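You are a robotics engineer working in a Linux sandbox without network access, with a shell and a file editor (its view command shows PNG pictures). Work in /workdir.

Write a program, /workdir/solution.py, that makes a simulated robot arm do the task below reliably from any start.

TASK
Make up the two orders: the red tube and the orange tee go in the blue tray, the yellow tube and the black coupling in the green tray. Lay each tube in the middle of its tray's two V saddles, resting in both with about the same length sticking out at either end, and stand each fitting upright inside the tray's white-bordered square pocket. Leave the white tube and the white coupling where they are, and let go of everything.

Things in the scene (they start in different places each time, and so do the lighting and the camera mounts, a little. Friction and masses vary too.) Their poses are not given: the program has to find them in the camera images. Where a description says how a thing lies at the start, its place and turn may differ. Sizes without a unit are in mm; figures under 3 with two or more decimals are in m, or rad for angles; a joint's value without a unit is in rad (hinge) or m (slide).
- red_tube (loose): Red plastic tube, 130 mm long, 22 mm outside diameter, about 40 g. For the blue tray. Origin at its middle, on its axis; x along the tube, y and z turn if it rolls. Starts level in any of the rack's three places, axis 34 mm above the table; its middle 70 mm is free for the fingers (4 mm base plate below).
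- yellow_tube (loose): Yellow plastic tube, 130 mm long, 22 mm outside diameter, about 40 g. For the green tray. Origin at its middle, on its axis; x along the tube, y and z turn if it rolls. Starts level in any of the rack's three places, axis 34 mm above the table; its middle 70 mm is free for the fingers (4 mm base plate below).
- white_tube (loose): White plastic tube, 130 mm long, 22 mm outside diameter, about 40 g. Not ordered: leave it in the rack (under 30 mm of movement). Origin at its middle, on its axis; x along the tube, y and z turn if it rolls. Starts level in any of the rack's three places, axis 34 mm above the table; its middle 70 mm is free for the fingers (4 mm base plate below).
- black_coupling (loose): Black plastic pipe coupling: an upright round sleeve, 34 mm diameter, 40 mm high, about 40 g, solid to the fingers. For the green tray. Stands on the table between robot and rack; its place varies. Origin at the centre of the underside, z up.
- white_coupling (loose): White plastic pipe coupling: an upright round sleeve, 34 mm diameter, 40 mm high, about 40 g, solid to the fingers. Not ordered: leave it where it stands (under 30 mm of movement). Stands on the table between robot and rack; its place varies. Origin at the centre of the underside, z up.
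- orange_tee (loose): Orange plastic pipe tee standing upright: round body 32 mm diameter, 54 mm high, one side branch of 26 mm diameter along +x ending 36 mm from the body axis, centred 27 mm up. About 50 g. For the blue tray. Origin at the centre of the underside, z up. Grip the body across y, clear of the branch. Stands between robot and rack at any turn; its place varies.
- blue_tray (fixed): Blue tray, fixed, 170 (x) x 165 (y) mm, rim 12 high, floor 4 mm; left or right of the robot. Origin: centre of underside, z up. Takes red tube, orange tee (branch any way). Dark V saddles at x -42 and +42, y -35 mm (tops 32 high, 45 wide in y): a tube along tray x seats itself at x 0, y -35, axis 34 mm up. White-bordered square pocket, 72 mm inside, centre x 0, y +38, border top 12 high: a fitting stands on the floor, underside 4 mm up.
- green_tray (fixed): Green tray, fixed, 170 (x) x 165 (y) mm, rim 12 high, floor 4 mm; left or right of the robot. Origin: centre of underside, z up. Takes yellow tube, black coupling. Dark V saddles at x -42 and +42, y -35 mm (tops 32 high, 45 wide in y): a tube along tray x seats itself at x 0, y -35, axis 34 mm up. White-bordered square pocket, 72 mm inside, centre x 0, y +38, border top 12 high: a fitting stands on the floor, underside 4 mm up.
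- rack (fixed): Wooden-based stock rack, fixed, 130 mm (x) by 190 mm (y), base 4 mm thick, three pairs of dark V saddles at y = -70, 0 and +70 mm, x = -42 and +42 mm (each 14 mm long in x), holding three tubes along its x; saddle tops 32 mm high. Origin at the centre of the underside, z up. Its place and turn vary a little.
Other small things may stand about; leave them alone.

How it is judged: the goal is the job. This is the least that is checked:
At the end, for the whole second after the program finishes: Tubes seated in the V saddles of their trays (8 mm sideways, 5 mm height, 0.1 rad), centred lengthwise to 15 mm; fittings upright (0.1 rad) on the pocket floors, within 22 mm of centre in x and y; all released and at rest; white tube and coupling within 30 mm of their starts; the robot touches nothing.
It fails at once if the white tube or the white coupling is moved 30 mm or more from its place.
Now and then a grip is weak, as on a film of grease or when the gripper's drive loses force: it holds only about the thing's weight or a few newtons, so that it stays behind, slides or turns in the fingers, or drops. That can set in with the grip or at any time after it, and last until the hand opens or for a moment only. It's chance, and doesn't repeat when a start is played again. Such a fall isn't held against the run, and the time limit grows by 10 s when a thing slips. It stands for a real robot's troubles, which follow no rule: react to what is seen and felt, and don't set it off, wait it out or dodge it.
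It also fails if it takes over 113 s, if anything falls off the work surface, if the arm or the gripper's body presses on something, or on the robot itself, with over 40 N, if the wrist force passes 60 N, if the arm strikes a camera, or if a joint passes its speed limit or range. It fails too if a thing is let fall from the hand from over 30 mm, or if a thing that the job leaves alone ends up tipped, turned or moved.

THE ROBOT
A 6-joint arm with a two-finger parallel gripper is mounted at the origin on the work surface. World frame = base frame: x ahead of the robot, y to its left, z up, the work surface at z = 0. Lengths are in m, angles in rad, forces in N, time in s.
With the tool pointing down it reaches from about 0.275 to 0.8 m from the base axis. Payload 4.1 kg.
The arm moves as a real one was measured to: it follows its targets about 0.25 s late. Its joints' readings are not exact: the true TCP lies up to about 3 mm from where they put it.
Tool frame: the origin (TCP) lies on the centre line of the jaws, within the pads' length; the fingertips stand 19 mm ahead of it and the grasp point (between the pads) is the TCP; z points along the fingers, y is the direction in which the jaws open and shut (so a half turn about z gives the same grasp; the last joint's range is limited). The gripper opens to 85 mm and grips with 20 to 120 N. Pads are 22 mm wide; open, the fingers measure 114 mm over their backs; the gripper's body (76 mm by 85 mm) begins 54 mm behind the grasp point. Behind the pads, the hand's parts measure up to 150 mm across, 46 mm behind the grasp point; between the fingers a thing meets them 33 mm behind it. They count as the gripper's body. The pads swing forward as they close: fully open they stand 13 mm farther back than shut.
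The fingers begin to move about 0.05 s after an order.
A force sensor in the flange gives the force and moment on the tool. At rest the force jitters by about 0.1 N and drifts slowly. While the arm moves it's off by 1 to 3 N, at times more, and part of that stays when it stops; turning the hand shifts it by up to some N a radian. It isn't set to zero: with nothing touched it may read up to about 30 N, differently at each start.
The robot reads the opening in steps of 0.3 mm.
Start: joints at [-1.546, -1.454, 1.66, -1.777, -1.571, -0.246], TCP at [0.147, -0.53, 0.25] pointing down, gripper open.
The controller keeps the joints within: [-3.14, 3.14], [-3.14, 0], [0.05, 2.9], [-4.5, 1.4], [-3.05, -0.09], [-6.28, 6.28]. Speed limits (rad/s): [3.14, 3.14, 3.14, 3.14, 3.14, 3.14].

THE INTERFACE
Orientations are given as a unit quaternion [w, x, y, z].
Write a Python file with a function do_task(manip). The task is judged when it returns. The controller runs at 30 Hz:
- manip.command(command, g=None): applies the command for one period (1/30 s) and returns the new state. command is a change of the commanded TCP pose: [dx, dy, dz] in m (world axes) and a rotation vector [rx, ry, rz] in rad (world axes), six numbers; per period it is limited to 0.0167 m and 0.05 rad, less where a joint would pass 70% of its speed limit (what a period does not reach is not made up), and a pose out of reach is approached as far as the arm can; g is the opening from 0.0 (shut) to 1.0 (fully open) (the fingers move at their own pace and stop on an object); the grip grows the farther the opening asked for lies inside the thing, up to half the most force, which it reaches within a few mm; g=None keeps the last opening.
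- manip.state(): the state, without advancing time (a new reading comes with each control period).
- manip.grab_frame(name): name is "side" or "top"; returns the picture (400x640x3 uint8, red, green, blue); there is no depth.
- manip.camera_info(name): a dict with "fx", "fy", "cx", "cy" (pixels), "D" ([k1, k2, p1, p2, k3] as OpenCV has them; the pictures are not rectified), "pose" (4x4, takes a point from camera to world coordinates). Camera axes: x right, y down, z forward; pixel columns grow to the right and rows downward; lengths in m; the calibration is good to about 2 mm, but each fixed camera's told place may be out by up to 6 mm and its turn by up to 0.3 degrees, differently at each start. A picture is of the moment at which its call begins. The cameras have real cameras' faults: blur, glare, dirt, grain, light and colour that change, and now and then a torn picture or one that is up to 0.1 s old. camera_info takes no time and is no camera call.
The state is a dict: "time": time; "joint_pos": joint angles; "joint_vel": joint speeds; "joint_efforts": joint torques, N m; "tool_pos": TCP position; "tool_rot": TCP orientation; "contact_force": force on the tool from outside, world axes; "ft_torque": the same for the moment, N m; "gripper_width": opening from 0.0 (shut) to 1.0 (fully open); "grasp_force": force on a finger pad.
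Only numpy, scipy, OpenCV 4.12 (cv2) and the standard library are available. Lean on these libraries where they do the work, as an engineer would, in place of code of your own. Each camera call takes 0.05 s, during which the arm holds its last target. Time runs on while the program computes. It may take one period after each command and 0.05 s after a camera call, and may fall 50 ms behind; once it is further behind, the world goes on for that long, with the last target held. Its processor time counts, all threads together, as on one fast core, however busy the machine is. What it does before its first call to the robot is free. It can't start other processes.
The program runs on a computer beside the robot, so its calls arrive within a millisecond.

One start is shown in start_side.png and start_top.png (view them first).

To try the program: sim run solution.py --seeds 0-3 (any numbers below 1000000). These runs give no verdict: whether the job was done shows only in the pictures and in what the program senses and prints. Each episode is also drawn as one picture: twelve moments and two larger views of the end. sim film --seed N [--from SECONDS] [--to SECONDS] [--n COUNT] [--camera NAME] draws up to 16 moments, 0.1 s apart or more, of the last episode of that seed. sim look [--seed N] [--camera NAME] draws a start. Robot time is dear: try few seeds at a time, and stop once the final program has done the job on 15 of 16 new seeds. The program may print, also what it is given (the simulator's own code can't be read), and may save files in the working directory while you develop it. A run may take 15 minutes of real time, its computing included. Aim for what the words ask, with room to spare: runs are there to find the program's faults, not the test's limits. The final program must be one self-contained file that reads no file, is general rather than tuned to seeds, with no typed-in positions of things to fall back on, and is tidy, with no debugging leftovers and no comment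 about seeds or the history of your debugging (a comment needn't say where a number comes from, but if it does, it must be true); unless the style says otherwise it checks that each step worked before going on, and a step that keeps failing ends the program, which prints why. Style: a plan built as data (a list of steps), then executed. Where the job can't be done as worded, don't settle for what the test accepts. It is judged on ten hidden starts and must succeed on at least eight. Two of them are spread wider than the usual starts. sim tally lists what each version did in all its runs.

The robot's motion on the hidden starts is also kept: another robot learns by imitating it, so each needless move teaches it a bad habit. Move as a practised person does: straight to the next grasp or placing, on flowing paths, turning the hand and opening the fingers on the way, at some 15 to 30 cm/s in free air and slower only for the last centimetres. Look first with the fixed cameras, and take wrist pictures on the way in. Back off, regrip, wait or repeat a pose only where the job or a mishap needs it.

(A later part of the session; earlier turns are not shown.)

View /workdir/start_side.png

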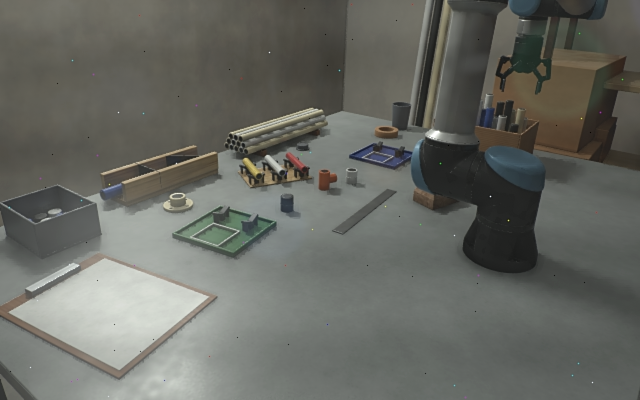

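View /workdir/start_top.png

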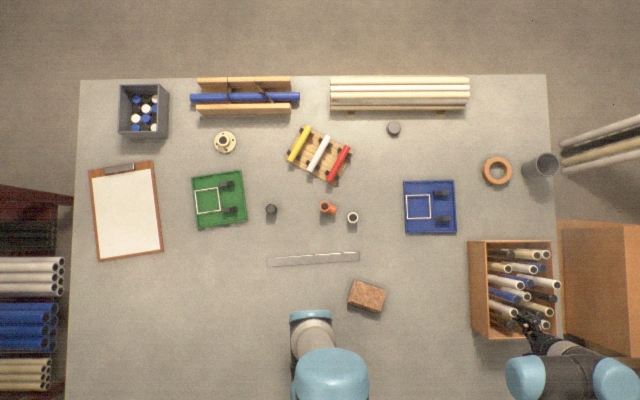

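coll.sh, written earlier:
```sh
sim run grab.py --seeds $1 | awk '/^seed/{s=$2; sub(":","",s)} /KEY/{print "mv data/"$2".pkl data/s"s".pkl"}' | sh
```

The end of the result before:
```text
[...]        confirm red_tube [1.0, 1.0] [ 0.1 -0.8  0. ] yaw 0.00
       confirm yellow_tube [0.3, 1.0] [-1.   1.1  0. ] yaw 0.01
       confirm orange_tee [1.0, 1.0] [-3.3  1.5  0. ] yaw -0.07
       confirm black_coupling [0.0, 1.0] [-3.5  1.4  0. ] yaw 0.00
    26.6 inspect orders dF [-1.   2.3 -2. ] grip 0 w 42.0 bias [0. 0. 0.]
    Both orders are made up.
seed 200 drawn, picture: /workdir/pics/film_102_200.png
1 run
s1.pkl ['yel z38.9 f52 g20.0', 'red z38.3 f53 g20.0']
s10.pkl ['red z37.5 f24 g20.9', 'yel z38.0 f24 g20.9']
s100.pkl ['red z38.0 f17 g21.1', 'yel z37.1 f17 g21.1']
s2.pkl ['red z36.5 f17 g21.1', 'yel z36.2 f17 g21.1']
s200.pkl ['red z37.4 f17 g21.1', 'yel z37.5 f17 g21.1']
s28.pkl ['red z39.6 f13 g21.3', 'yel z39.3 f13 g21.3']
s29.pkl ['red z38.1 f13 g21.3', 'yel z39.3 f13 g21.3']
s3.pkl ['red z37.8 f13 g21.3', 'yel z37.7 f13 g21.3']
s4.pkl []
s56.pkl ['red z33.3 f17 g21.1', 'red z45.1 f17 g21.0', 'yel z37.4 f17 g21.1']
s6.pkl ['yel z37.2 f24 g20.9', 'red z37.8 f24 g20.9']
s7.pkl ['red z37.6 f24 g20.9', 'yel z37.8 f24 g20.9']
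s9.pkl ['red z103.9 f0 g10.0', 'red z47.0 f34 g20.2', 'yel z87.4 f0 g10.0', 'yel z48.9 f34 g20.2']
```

```bash
cd /workdir && sed -i 's/im\[840:1040,740:1040\]/im[850:1050,700:1040]/' ends.py && sim run solution.py --seeds 204-207 | grep -v drawn; python3 ends.py 204 205 206 207
```

View /workdir/z.png

```text
seed 204: ran (29.22 s, 1.23 s of it while the program computed)
  peaks (forces smoothed over 0.04 s; joint_speed as a share of its limit): {'wrist_N': 19.49, 'joint_speed': 0.46}
  printed:
    Both orders are made up.
seed 205: stopped at 3.84 s: the force at the wrist passed 60 N (3.84 s, 1.15 s of it while the program computed)
  peaks (forces smoothed over 0.04 s; joint_speed as a share of its limit): {'wrist_N': 84.93, 'joint_speed': 0.29}
seed 206: ran (29.73 s, 1.33 s of it while the program computed)
  peaks (forces smoothed over 0.04 s; joint_speed as a share of its limit): {'wrist_N': 12.97, 'joint_speed': 0.45}
  printed:
    Both orders are made up.
seed 207: ran (29.41 s, 1.41 s of it while the program computed)
  peaks (forces smoothed over 0.04 s; joint_speed as a share of its limit): {'wrist_N': 16.04, 'joint_speed': 0.43}
  printed:
    Both orders are made up.
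4 run
```

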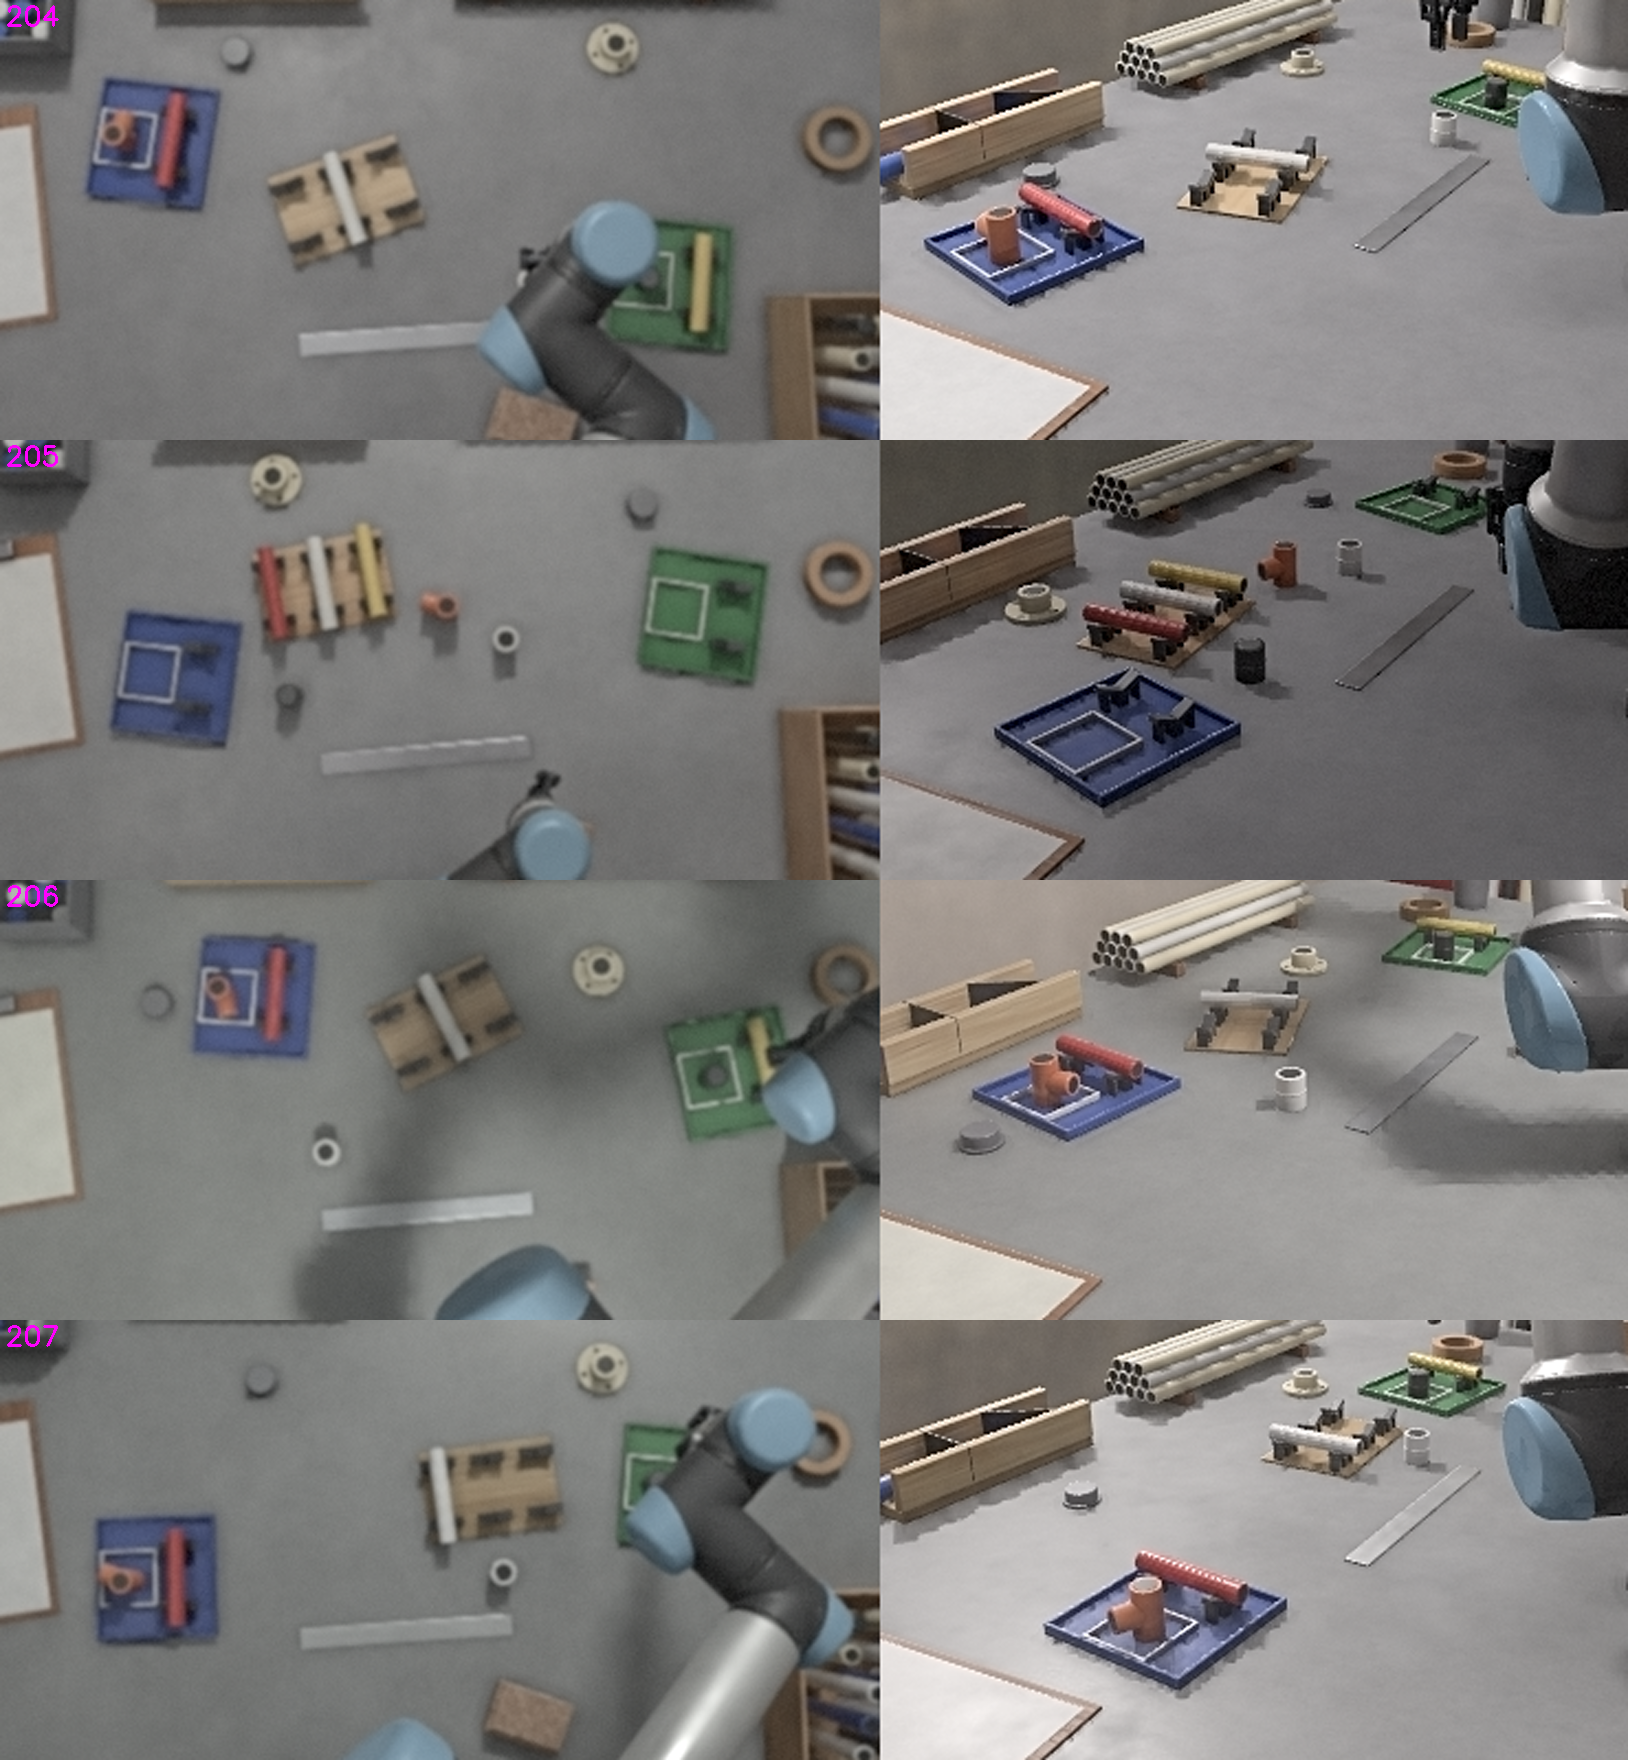

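```bash
cd /workdir && sh coll.sh 205-205 >/dev/null; sed -i 's/im\[400:1080,520:2000\]/im[450:1250,520:2000]/' d1.py; python3 d1.py 205
```

View /workdir/z.png

```text
blue_tray [457.7 356.4   0. ] -0.14
green_tray [ 528.6 -397.6    0. ] -0.19
rack [582.4 144.1   0. ] 0.18
red_tube [569.  211.9  34. ] 0.17
yellow_tube [596.4  75.   34. ] 0.17
white_tube [580.5 141.6  34. ] 0.18
orange_tee [ 254.  -136.4   27. ] -1.94
white_coupling [ 495.9 -113.3   20. ] 0.0
black_coupling [424.6 191.7  20. ] 0.0
2969
[('pick', 'orange_tee'), ('place', 'orange_tee'), ('pick', 'red_tube'), ('place', 'red_tube'), ('pick', 'black_coupling'), ('place', 'black_coupling'), ('pick', 'yellow_tube'), ('place', 'yellow_tube'), ('inspect', 'orders')]
```

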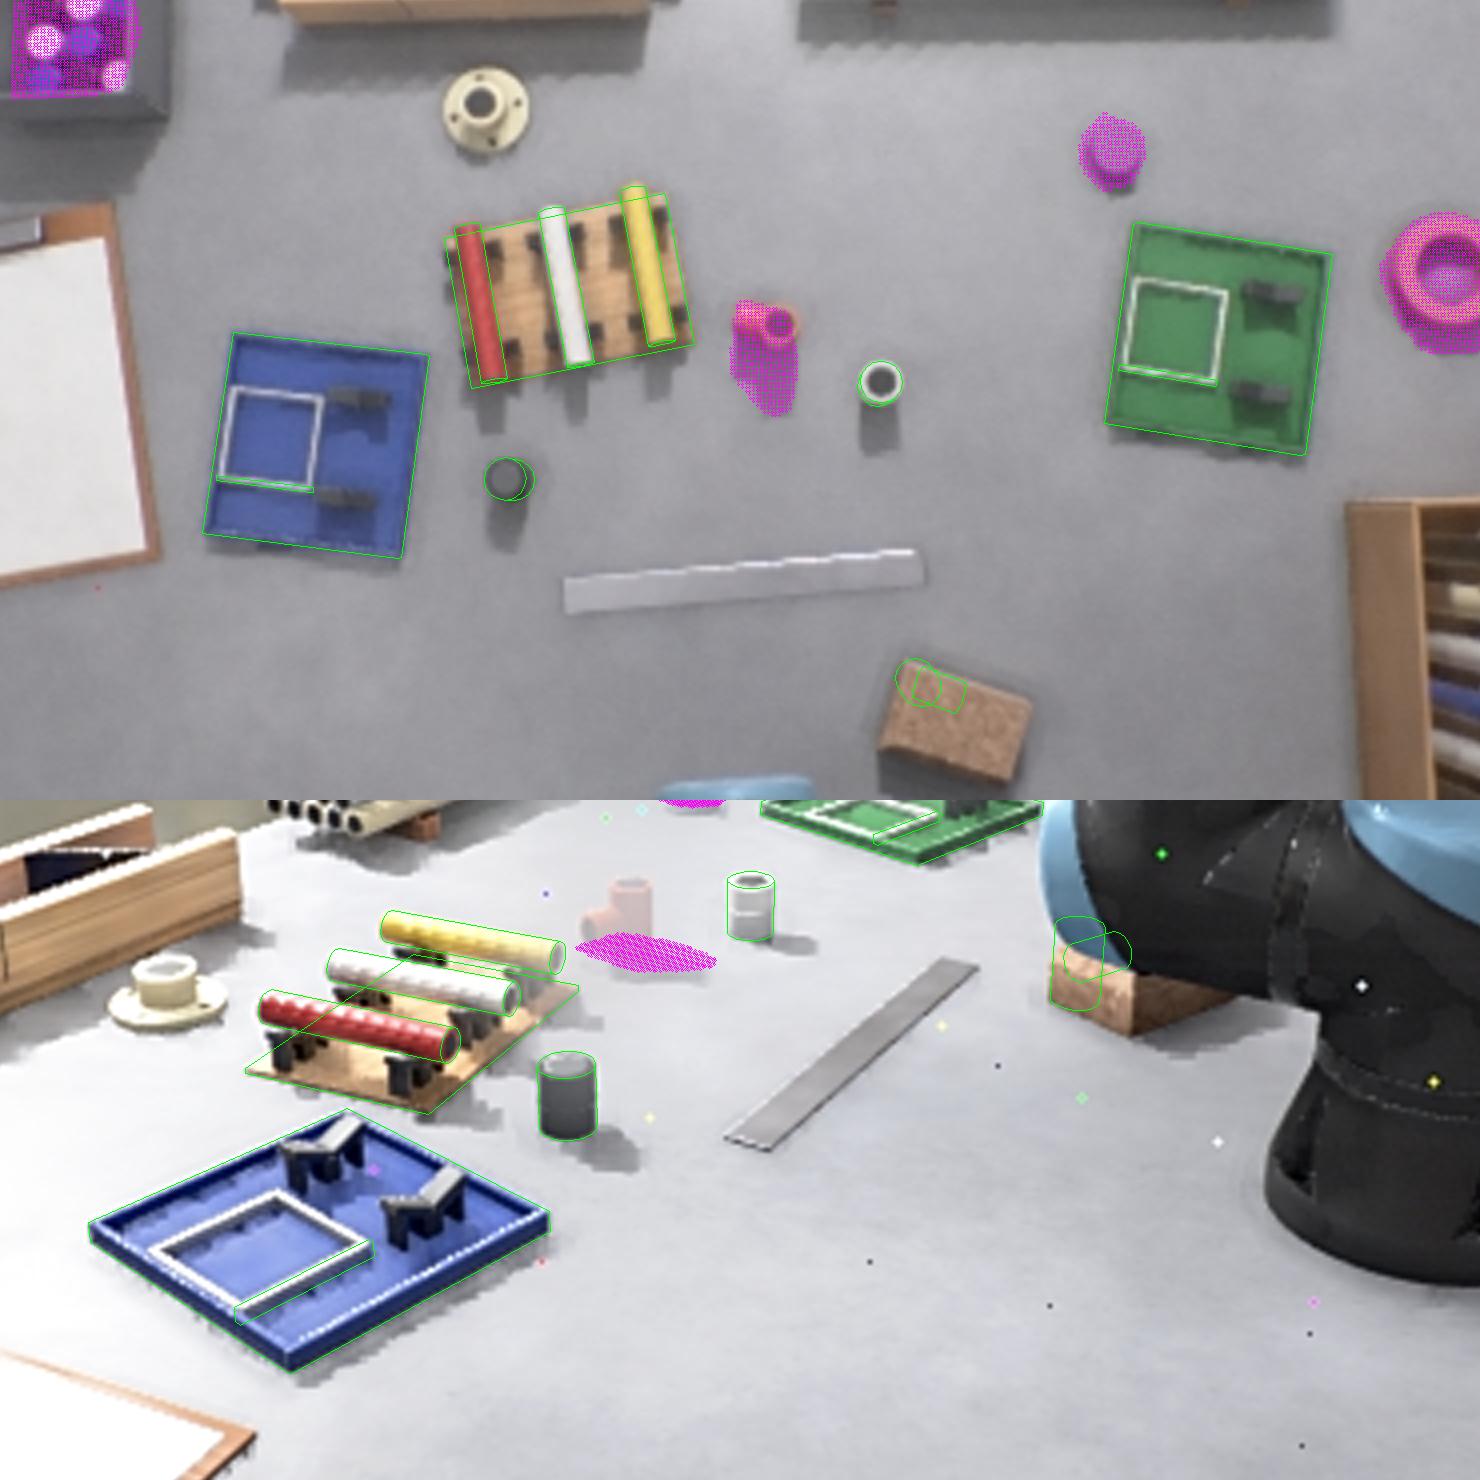

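```bash
cd /workdir && python3 - <<'EOF'
from ed import rep,between
between('def find_tee(','def find_black_coupling','''def find_tee(views, scene, allowed):
    """Wood and cork have nearly its colour, so several orange blobs are tried against its model."""
    (top, side), height = views, HEIGHT["tee"] / 2
    weight = allowed * (standing_out(side, "orange", height) + 0.2)
    blobs = search(top, "orange_tee", height, np.arange(12) * np.pi / 6, 3, weight=weight)
    rated = []
    for score, blob in blobs:
        if score > 0.25 * blobs[0][0]:
            tee = fit(views, likeliest(views, spun(blob, 0.010), scene), scene, PLANAR)
            rated.append((credibility(views, tee, scene), tee))
    score, tee = max(rated, key=lambda item: item[0], default=(0, None))
    require(score, 0.2, "orange_tee")
    return tee


''')
s=open('aug.py').read()
s=s.replace("    if k:\n","""    if k>=10:
        ref=pickle.load(open('ref.pkl','rb'))[s];c=('top','side')[k%2];n=['orange_tee','black_coupling','white_coupling','red_tube','yellow_tube','blue_tray','green_tray'][(k-10)//2%7]
        u,v=V.Camera(d['info'][c]).project(ref[n][0])+r.normal(0,5,2);sg=r.uniform(12,35);a0=r.uniform(.45,.75);lv=min(255,np.median(d[c][0][150:300,200:440])*r.uniform(.6,1.4))
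        yy,xx=np.mgrid[:400,:640];al=(a0*np.exp(-((xx-u)**2+(yy-v)**2)/2/sg**2))[...,None]
        d[c]=[np.clip(x*(1-al)+al*lv+al*r.normal(0,2.5,x.shape),0,255).astype(np.uint8) for x in d[c]];G=[c,n,round(a0,2),round(sg),round(lv)]
    elif k:
""")
open('aug.py','w').write(s)
EOF
python3 aug.py 0; python3 aug.py ref >/dev/null; python3 d1.py 205 | grep ^orange; time python3 aug.py 10 11 12 13 14 15 16 17 18 19 20 21 22 23
```

```text
0 of 73
orange_tee [543.4 -31.9  27. ] 1.25
(24, 10) ['top', 'orange_tee', 0.73, 28, 159] orange_tee 253.8 0.09
(29, 10) ['top', 'orange_tee', 0.64, 32, 147] orange_tee 322.3 1.04
(33, 10) ['top', 'orange_tee', 0.62, 21, 151] cannot see the orange_tee (match 0.19)
(34, 10) ['top', 'orange_tee', 0.75, 32, 212] no room for the fingers around the orange_tee
(56, 10) ['top', 'orange_tee', 0.69, 19, 255] cannot see the orange_tee (match 0.06)
(57, 10) ['top', 'orange_tee', 0.7, 20, 182] cannot see the orange_tee (match 0.01)
(58, 10) ['top', 'orange_tee', 0.75, 18, 118] orange_tee 23.0 0.41
(205, 10) ['top', 'orange_tee', 0.53, 30, 101] no room for the fingers around the orange_tee
(15, 12) ['top', 'black_coupling', 0.73, 32, 132] black_coupling 190.4 0.00
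(65, 12) ['top', 'black_coupling', 0.57, 22, 183] black_coupling 304.7 0.00
(12, 13) ['side', 'black_coupling', 0.67, 28, 164] no room for the fingers around the black_coupling
(14, 13) ['side', 'black_coupling', 0.58, 27, 166] cannot see the black_coupling (match 0.01)
(15, 13) ['side', 'black_coupling', 0.49, 15, 238] black_coupling 190.0 0.00
(28, 13) ['side', 'black_coupling', 0.53, 29, 178] no room for the fingers around the black_coupling
(38, 13) ['side', 'black_coupling', 0.47, 18, 218] black_coupling 181.9 0.00
(53, 13) ['side', 'black_coupling', 0.5, 27, 230] black_coupling 152.7 0.00
(5, 14) ['top', 'white_coupling', 0.57, 16, 238] no room for the fingers around the black_coupling
(9, 14) ['top', 'white_coupling', 0.6, 20, 255] white_coupling 471.7 0.00
(22, 14) ['top', 'white_coupling', 0.71, 16, 142] white_coupling 379.7 0.00
(26, 14) ['top', 'white_coupling', 0.75, 34, 204] cannot see the white_coupling (match 0.10)
(29, 14) ['top', 'white_coupling', 0.5, 25, 199] cannot see the black_coupling (match 0.01)
(33, 14) ['top', 'white_coupling', 0.74, 32, 210] white_coupling 325.2 0.00
(34, 14) ['top', 'white_coupling', 0.73, 23, 114] no room for the fingers around the orange_tee
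(56, 14) ['top', 'white_coupling', 0.68, 27, 155] cannot see the orange_tee (match 0.15)
(25, 15) ['side', 'white_coupling', 0.68, 27, 255] black_coupling 314.1 0.00
(1, 16) ['top', 'red_tube', 0.74, 34, 190] rack 70.9 0.09; white_tube 213.1 0.04
(2, 16) ['top', 'red_tube', 0.63, 20, 159] the red_tube is not seen in any of the rack's places
(11, 16) ['top', 'red_tube', 0.73, 24, 255] cannot see the red_tube (match 0.05)
(34, 16) ['top', 'red_tube', 0.7, 14, 215] the white_tube is not seen in any of the rack's places
(15, 23) ['side', 'green_tray', 0.71, 20, 156] green_tray 4.0 1.57
(69, 23) ['side', 'green_tray', 0.53, 15, 255] green_tray 3.5 1.58
31 of 1036

real	7m19.446s
user	28m22.673s
sys	0m15.110s
```

```bash
cd /workdir && sh coll.sh 300-347 >/dev/null; cat > cr.py <<'EOF'
from aug import *
N=['blue_tray','green_tray','red_tube','yellow_tube','white_tube','orange_tee','white_coupling','black_coupling']
def g(s):
    d=load(s,0)[0];j=V.Job(M(d))
    try:j.survey(None);j.plan()
    except V.StepFailed as e: print(s,e)
    if not j.scene:return np.zeros((8,2)),np.zeros((190,400,3),np.uint8)
    im=d['top'][0][...,::-1].copy()
    for n,c in zip(N,[(255,255,0),(255,255,0),(255,255,255),(0,0,0),(255,0,255),(0,255,0),(255,0,255),(0,255,255)]):
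        t=j.scene[n];p=j.cameras['top'].project(t.to_world(V.POCKET) if 'tray' in n else t.pos).round().astype(int)
        cv2.circle(im,p,11 if t.kind in V.HEIGHT else 2,c,1)
        if 'tee' in n:cv2.line(im,*j.cameras['top'].project(t.to_world([[.04,0,0],[.07,0,0]])).round().astype(int),c,1)
    return [[V.Patch(v,[j.scene[n]],j.scene.values()).explained(j.scene[n]) for v in j.first_views] for n in N],im[100:290,110:510]
if __name__=='__main__':
    L=[s for s in S if int(sys.argv[1])<=s<=int(sys.argv[2])];R=Pool(4).map(g,L);E=np.array([r[0] for r in R]);C=(E+.1).prod(2)
    for i,n in enumerate(N):print(n,'median %.2f'%np.median(C[:,i]),[(L[k],E[k,i].round(2).tolist()) for k in np.argsort(C[:,i])[:4]])
    T=[r[1].copy() for r in R]
    for t,s in zip(T,L):cv2.putText(t,str(s),(5,185),0,.5,(255,0,255),1)
    for b in range(len(T)//24): cv2.imwrite(f'm_top{b}.png',np.vstack([np.hstack(T[24*b+i:24*b+i+4]) for i in range(0,24,4)]))
EOF
python3 cr.py 0 205; python3 cr.py 300 347
```

View /workdir/m_top0.png

View /workdir/m_top1.png

```text
blue_tray median 0.57 [(53, [0.27, 0.31]), (34, [0.73, 0.16]), (42, [0.68, 0.24]), (25, [0.73, 0.26])]
green_tray median 0.57 [(13, [0.14, 0.62]), (69, [0.6, 0.34]), (27, [0.7, 0.28]), (14, [0.7, 0.3])]
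red_tube median 0.64 [(69, [0.74, 0.16]), (42, [0.74, 0.38]), (28, [0.7, 0.46]), (38, [0.7, 0.46])]
yellow_tube median 0.61 [(42, [0.74, 0.21]), (28, [0.7, 0.37]), (69, [0.74, 0.35]), (65, [0.75, 0.37])]
white_tube median 0.49 [(30, [0.74, 0.0]), (28, [0.68, 0.11]), (69, [0.78, 0.1]), (60, [0.71, 0.17])]
orange_tee median 0.74 [(29, [0.8, 0.26]), (25, [0.78, 0.47]), (68, [0.82, 0.45]), (22, [0.68, 0.62])]
white_coupling median 0.66 [(29, [0.92, 0.05]), (22, [0.85, 0.18]), (44, [0.88, 0.2]), (63, [0.93, 0.21])]
black_coupling median 0.85 [(39, [0.62, 0.74]), (34, [0.62, 0.8]), (31, [0.62, 0.8]), (2, [0.66, 0.81])]
blue_tray median 0.54 [(301, [0.45, 0.26]), (316, [0.74, 0.33]), (327, [0.74, 0.35]), (326, [0.73, 0.35])]
green_tray median 0.52 [(315, [0.64, 0.3]), (307, [0.49, 0.42]), (308, [0.38, 0.55]), (345, [0.76, 0.29])]
red_tube median 0.64 [(307, [0.67, 0.48]), (327, [0.72, 0.46]), (321, [0.77, 0.45]), (333, [0.76, 0.47])]
yellow_tube median 0.60 [(321, [0.78, 0.32]), (327, [0.75, 0.38]), (315, [0.7, 0.43]), (307, [0.67, 0.46])]
white_tube median 0.50 [(315, [0.76, 0.05]), (311, [0.76, 0.06]), (327, [0.75, 0.12]), (321, [0.76, 0.15])]
orange_tee median 0.75 [(330, [0.8, 0.44]), (346, [0.65, 0.66]), (347, [0.67, 0.64]), (331, [0.73, 0.61])]
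white_coupling median 0.62 [(304, [0.9, 0.18]), (347, [0.92, 0.19]), (340, [0.89, 0.21]), (308, [0.9, 0.24])]
black_coupling median 0.87 [(301, [0.59, 0.85]), (346, [0.67, 0.8]), (308, [0.76, 0.75]), (312, [0.67, 0.88])]
```

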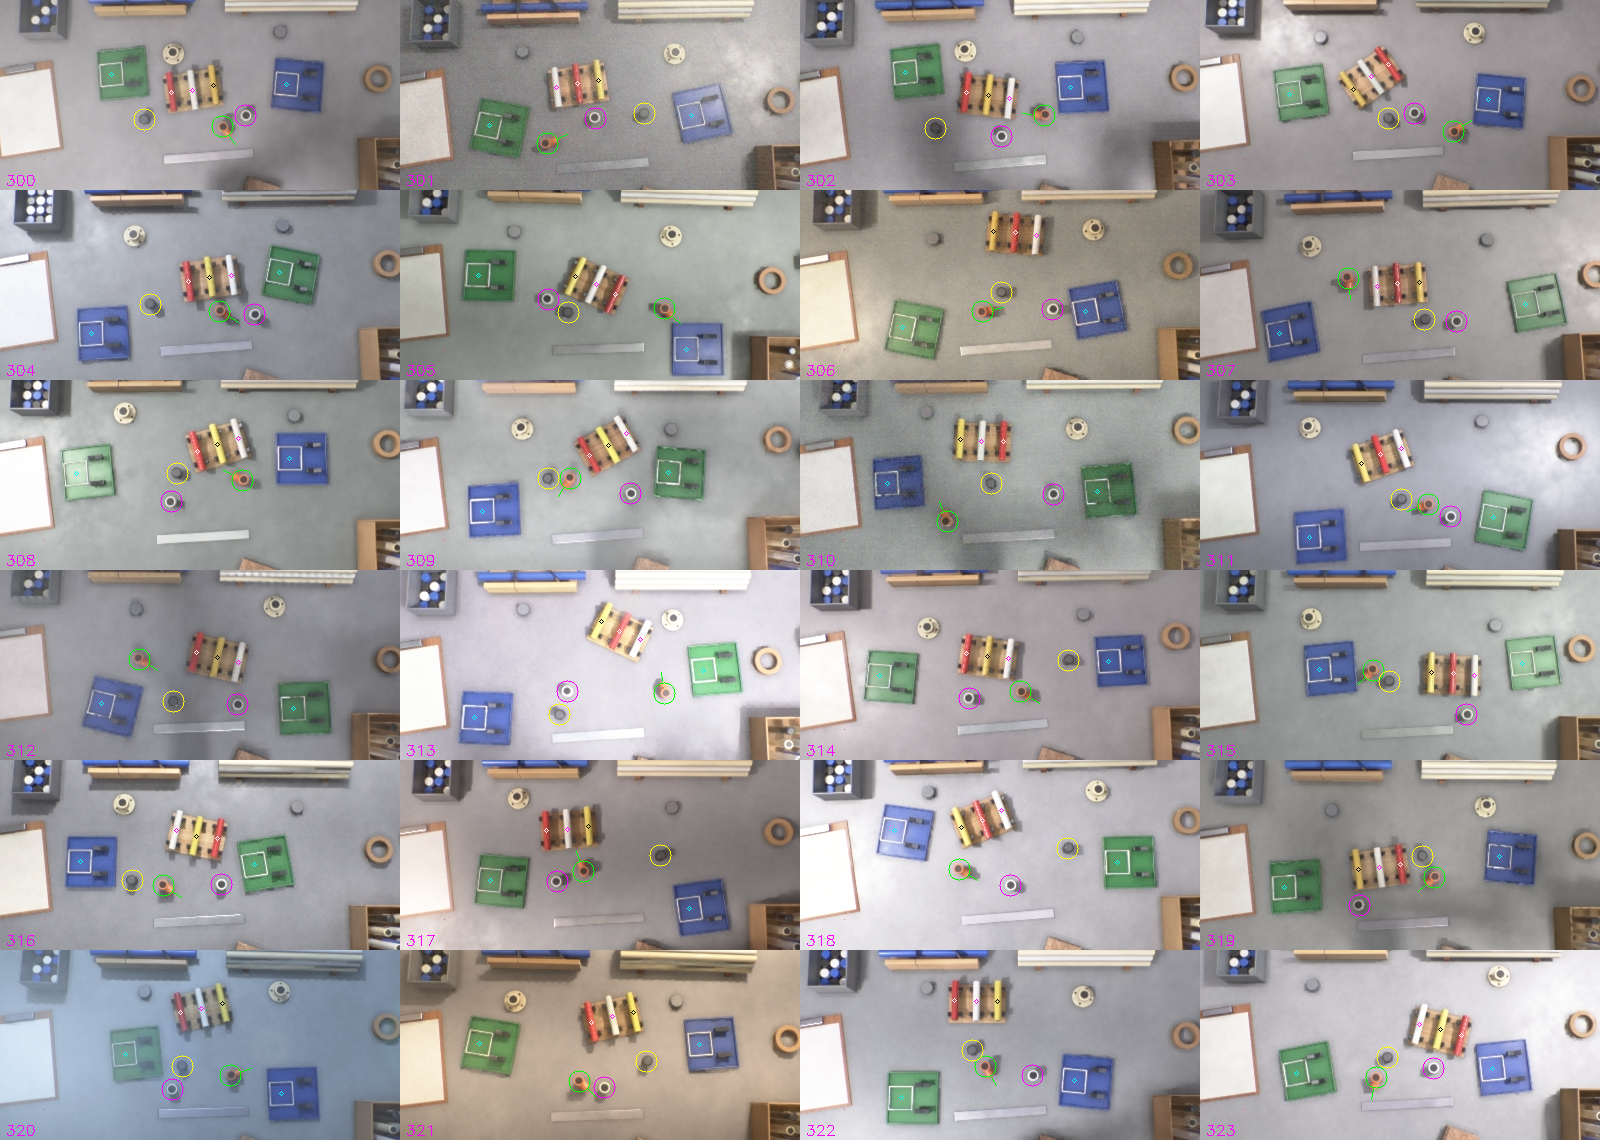

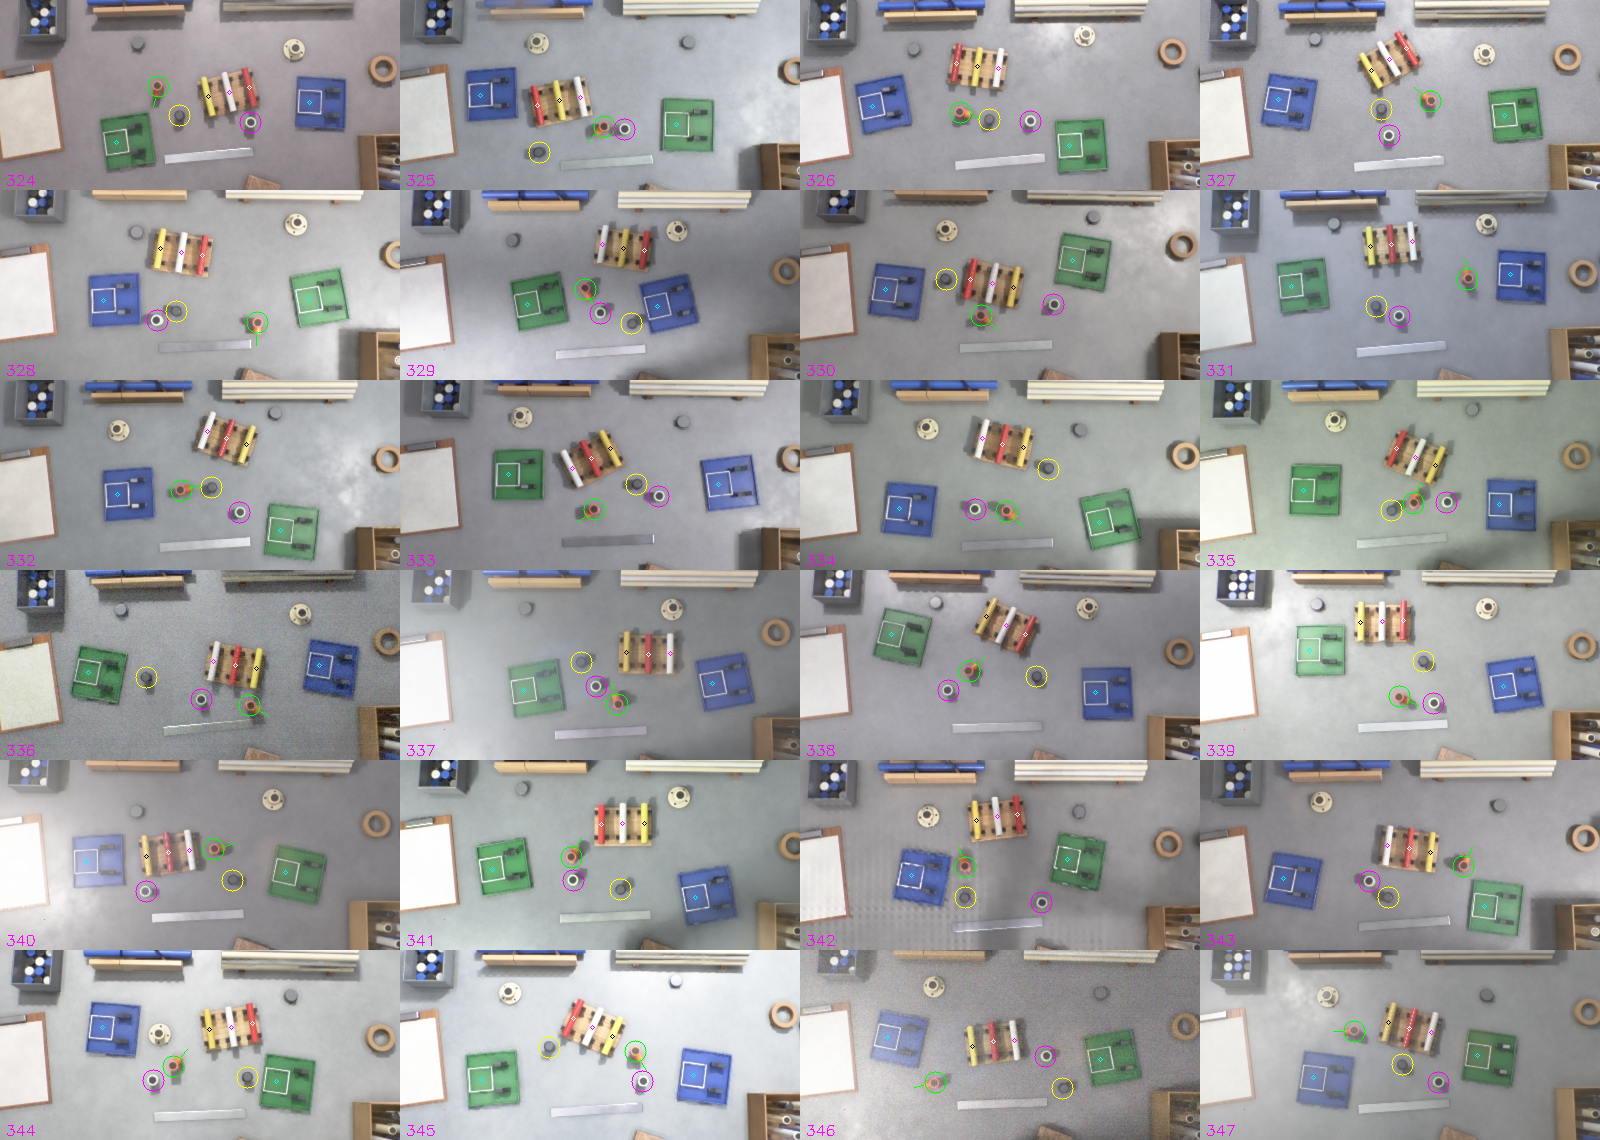

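```bash
cd /workdir && python3 aug.py ref >/dev/null; cp solution.py sol_v2.bak; python3 - <<'EOF'
from ed import rep,between
rep('''def find_tray(views, name):''','''def most_credible(views, candidates, scene):
    """Try fitted candidates in turn, until one is beyond doubt; gives the best of them."""
    rated = []
    for thing in candidates:
        rated.append((credibility(views, thing, scene), thing))
        if rated[-1][0] > 0.55:
            break
    score, thing = max(rated, key=lambda item: item[0])
    require(score, 0.15, thing.name)
    return thing


def find_tray(views, name):''')
between('''    blobs = search(top, "orange_tee"''','def find_black_coupling','''    blobs = search(top, "orange_tee", height, np.arange(12) * np.pi / 6, 8, weight=weight)
    tees = (fit(views, likeliest(views, spun(blob, 0.010), scene), scene, PLANAR) for _, blob in blobs)
    return most_credible(views, tees, scene)


''')
between('''    blobs = search(top, "black_coupling"''','    # A second opinion','''    blobs = search(top, "black_coupling", height, [0], 8, weight=allowed * standing_out(side, "black", height))
    rows = (along_sight(replace(blob, shadow=shadow), side.camera) for _, blob in blobs)
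    thing = most_credible(views, (fit(views, likeliest(views, row, scene), scene, SLIDE) for row in rows), scene)
''')
rep('''            return np.clip(2.5 - 2 * off, 0, 1) * np.clip(1.5 * self.chroma / full - 0.5, 0, 1)
''','''            strength = self.chroma / full
            return np.clip(2.5 - 2 * off, 0, 1) * np.minimum(np.maximum(1.5 * strength - 0.5, 0.3 * strength), 1)
''')
EOF
python3 aug.py 0 10 11 12 13; python3 tp.py 0 12 | cut -c1-14
```

```text
(344, 0) [] orange_tee 328.5 1.26
(34, 10) ['top', 'orange_tee', 0.75, 32, 212] orange_tee 328.3 3.07
(57, 10) ['top', 'orange_tee', 0.7, 20, 182] orange_tee 383.3 1.30
(315, 10) ['top', 'orange_tee', 0.7, 18, 148] orange_tee 24.3 2.96
(344, 10) ['top', 'orange_tee', 0.56, 18, 194] orange_tee 328.5 1.27
(64, 11) ['side', 'orange_tee', 0.7, 24, 217] blue_tray 5.7 1.57
(344, 11) ['side', 'orange_tee', 0.53, 14, 180] orange_tee 328.5 1.26
(301, 12) ['top', 'black_coupling', 0.69, 23, 172] black_coupling 249.9 0.00
(308, 12) ['top', 'black_coupling', 0.52, 13, 205] cannot see the black_coupling (match 0.09)
(344, 12) ['top', 'black_coupling', 0.66, 31, 218] orange_tee 328.4 1.26
(308, 13) ['side', 'black_coupling', 0.46, 26, 140] cannot see the black_coupling (match 0.10)
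(344, 13) ['side', 'black_coupling', 0.72, 18, 121] orange_tee 328.4 1.27
12 of 610
0 1.20 0.11  |
1 1.21 0.13  |
2 1.56 0.18  |
3 1.60 0.06  |
4 1.14 0.18  |
5 1.12 0.18  |
6 1.24 0.14  |
7 1.17 0.06  |
8 1.21 0.14  |
9 1.22 0.15  |
10 1.14 0.14  
11 1.23 0.15
```

```bash
cd /workdir && cat > d3.py <<'EOF'
from aug import *
ref=pickle.load(open('ref.pkl','rb'));mc=V.most_credible;O=[]
def m(views,c,scene):
    c=list(c)
    for i,t in enumerate(c):O.append((t.name,i,t.pos,[V.Patch(v,[t],scene).explained(t) for v in views],[V.exposure(v,t) for v in views],[cv2.mean(v.likeness(t.colour),V.silhouette(v,[t]))[0] for v in views]))
    return min(c,key=lambda t:np.linalg.norm(t.pos-CUR[0][t.name][0]))
V.most_credible=m;CUR=[0]
def g(a):
    O.clear();CUR[0]=ref[a[0]];f(a);return [(a,n,i,np.linalg.norm(p-ref[a[0]][n][0]),p,e,x,c) for n,i,p,e,x,c in O]
if __name__=='__main__':
  R=sum(Pool(4).map(g,[(s,0) for s in S]+[(34,10),(57,10),(315,10),(301,12),(308,12),(308,13)]),[]);pickle.dump(R,open('cand.pkl','wb'))
  cr=lambda r:np.prod(np.add(r[5],.1))
  def show(r):print('  ',r[0],r[2],'d%.0f'%(r[3]*1e3),(r[4][:2]*1e3).round(),'cred %.2f'%cr(r),np.round(r[5],2),'exp',np.round(r[6],2),'col',np.round(r[7],2))
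  for n in('orange_tee','black_coupling'):
    print(n,'false');[show(r) for r in sorted([r for r in R if r[1]==n and r[3]>.006],key=lambda r:-cr(r))[:10]]
    best={}
    for r in R:
        if r[1]==n and r[3]<=.006 and(r[0] not in best or cr(r)>cr(best[r[0]])):best[r[0]]=r
    print(n,'true, missing',{r[0] for r in R}-set(best));[show(r) for r in sorted(best.values(),key=cr)[:10]];print(np.percentile([cr(r) for r in best.values()],[10,25,50]))
EOF
python3 d3.py
```

```text
orange_tee false
   (58, 0) 1 d22 [ 430. -122.] cred 0.55 [0.63 0.65] exp [1. 1.] col [0.49 0.56]
   (35, 0) 1 d21 [521.  10.] cred 0.53 [0.64 0.61] exp [1. 1.] col [0.5  0.74]
   (35, 0) 3 d22 [521.  10.] cred 0.52 [0.65 0.59] exp [1. 1.] col [0.54 0.62]
   (344, 0) 2 d328 [ 254. -133.] cred 0.45 [0.51 0.64] exp [1.   0.26] col [0.82 0.46]
   (7, 0) 3 d240 [ 254. -137.] cred 0.45 [0.51 0.64] exp [1.   0.23] col [0.84 0.55]
   (311, 0) 1 d24 [456. -54.] cred 0.43 [0.57 0.54] exp [1. 1.] col [0.82 0.57]
   (344, 0) 6 d329 [ 253. -135.] cred 0.42 [0.55 0.55] exp [1.   0.24] col [0.87 0.47]
   (36, 0) 4 d449 [ 252. -142.] cred 0.42 [0.48 0.61] exp [1.   0.17] col [0.88 0.39]
   (52, 0) 1 d21 [448.  -7.] cred 0.41 [0.54 0.54] exp [1. 1.] col [0.58 0.77]
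   (324, 0) 5 d437 [ 253. -138.] cred 0.41 [0.55 0.53] exp [1.   0.23] col [0.77 0.28]
orange_tee true, missing {(34, 10), (315, 10), (57, 10)}
   (29, 0) 0 d0 [441. 122.] cred 0.31 [0.69 0.3 ] exp [1. 1.] col [0.87 0.84]
   (344, 0) 0 d0 [494.  89.] cred 0.41 [0.7  0.41] exp [1. 1.] col [0.8  0.74]
   (25, 0) 0 d0 [411. 210.] cred 0.42 [0.74 0.4 ] exp [1. 1.] col [0.85 0.57]
   (330, 0) 0 d0 [434.  77.] cred 0.45 [0.72 0.44] exp [1. 1.] col [0.79 0.03]
   (333, 0) 0 d0 [434.  41.] cred 0.45 [0.76 0.42] exp [1. 1.] col [0.89 0.73]
   (71, 0) 0 d0 [399. 226.] cred 0.46 [0.57 0.59] exp [1. 1.] col [0.82 0.65]
   (313, 0) 1 d0 [ 471. -214.] cred 0.46 [0.57 0.59] exp [1. 1.] col [0.45 0.82]
   (22, 0) 0 d0 [381. 236.] cred 0.47 [0.59 0.58] exp [1. 1.] col [0.83 0.85]
   (68, 0) 1 d0 [421. 100.] cred 0.47 [0.78 0.43] exp [1. 1.] col [0.89 0.76]
   (3, 0) 0 d0 [553. 195.] cred 0.48 [0.61 0.57] exp [1. 1.] col [0.84 0.88]
[0.48831457 0.55141992 0.63835213]
black_coupling false
   (62, 0) 0 d7 [502. -59.] cred 0.80 [0.78 0.81] exp [1. 1.] col [0.29 0.28]
   (30, 0) 0 d7 [400. 136.] cred 0.59 [0.52 0.85] exp [1. 1.] col [0.3  0.56]
   (69, 0) 3 d8 [506. -45.] cred 0.56 [0.51 0.81] exp [1. 1.] col [0.31 0.59]
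   (32, 0) 6 d147 [ 429. -113.] cred 0.50 [0.52 0.7 ] exp [1. 1.] col [0.22 0.07]
   (345, 0) 1 d8 [536. 162.] cred 0.47 [0.5  0.68] exp [1. 1.] col [0.32 0.52]
   (34, 0) 5 d254 [425. 128.] cred 0.44 [0.62 0.51] exp [1. 1.] col [0.11 0.21]
   (103, 0) 3 d7 [ 535. -119.] cred 0.44 [0.38 0.81] exp [1. 1.] col [0.22 0.44]
   (34, 10) 4 d254 [424. 128.] cred 0.44 [0.62 0.51] exp [1. 1.] col [0.11 0.21]
   (43, 0) 3 d442 [ 248. -140.] cred 0.44 [0.54 0.59] exp [1.  0.2] col [0.05 0.09]
   (69, 0) 2 d79 [445. -95.] cred 0.43 [0.55 0.55] exp [1. 1.] col [0.28 0.35]
black_coupling true, missing {(308, 12), (308, 13), (62, 0)}
   (301, 12) 1 d1 [ 504. -143.] cred 0.26 [0.17 0.85] exp [1. 1.] col [0.05 0.48]
   (39, 0) 0 d5 [ 584. -236.] cred 0.55 [0.57 0.72] exp [1. 1.] col [0.13 0.5 ]
   (31, 0) 0 d0 [408. 152.] cred 0.62 [0.59 0.79] exp [1. 1.] col [0.3 0.4]
   (34, 10) 3 d0 [ 408. -125.] cred 0.65 [0.62 0.8 ] exp [1. 1.] col [0.23 0.48]
   (301, 0) 3 d0 [ 504. -142.] cred 0.66 [0.59 0.85] exp [1. 1.] col [0.21 0.48]
   (27, 0) 0 d1 [463.  20.] cred 0.66 [0.69 0.73] exp [1. 1.] col [0.29 0.56]
   (34, 0) 2 d1 [ 408. -124.] cred 0.67 [0.66 0.79] exp [1. 1.] col [0.33 0.48]
   (23, 0) 0 d2 [ 580. -187.] cred 0.69 [0.62 0.85] exp [1. 1.] col [0.29 0.54]
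   (2, 0) 0 d0 [415. 219.] cred 0.69 [0.66 0.81] exp [1. 1.] col [0.3  0.54]
   (25, 0) 0 d0 [463. -84.] cred 0.70 [0.76 0.71] exp [1. 1.] col [0.26 0.55]
[0.72514385 0.78941911 0.85567342]
```

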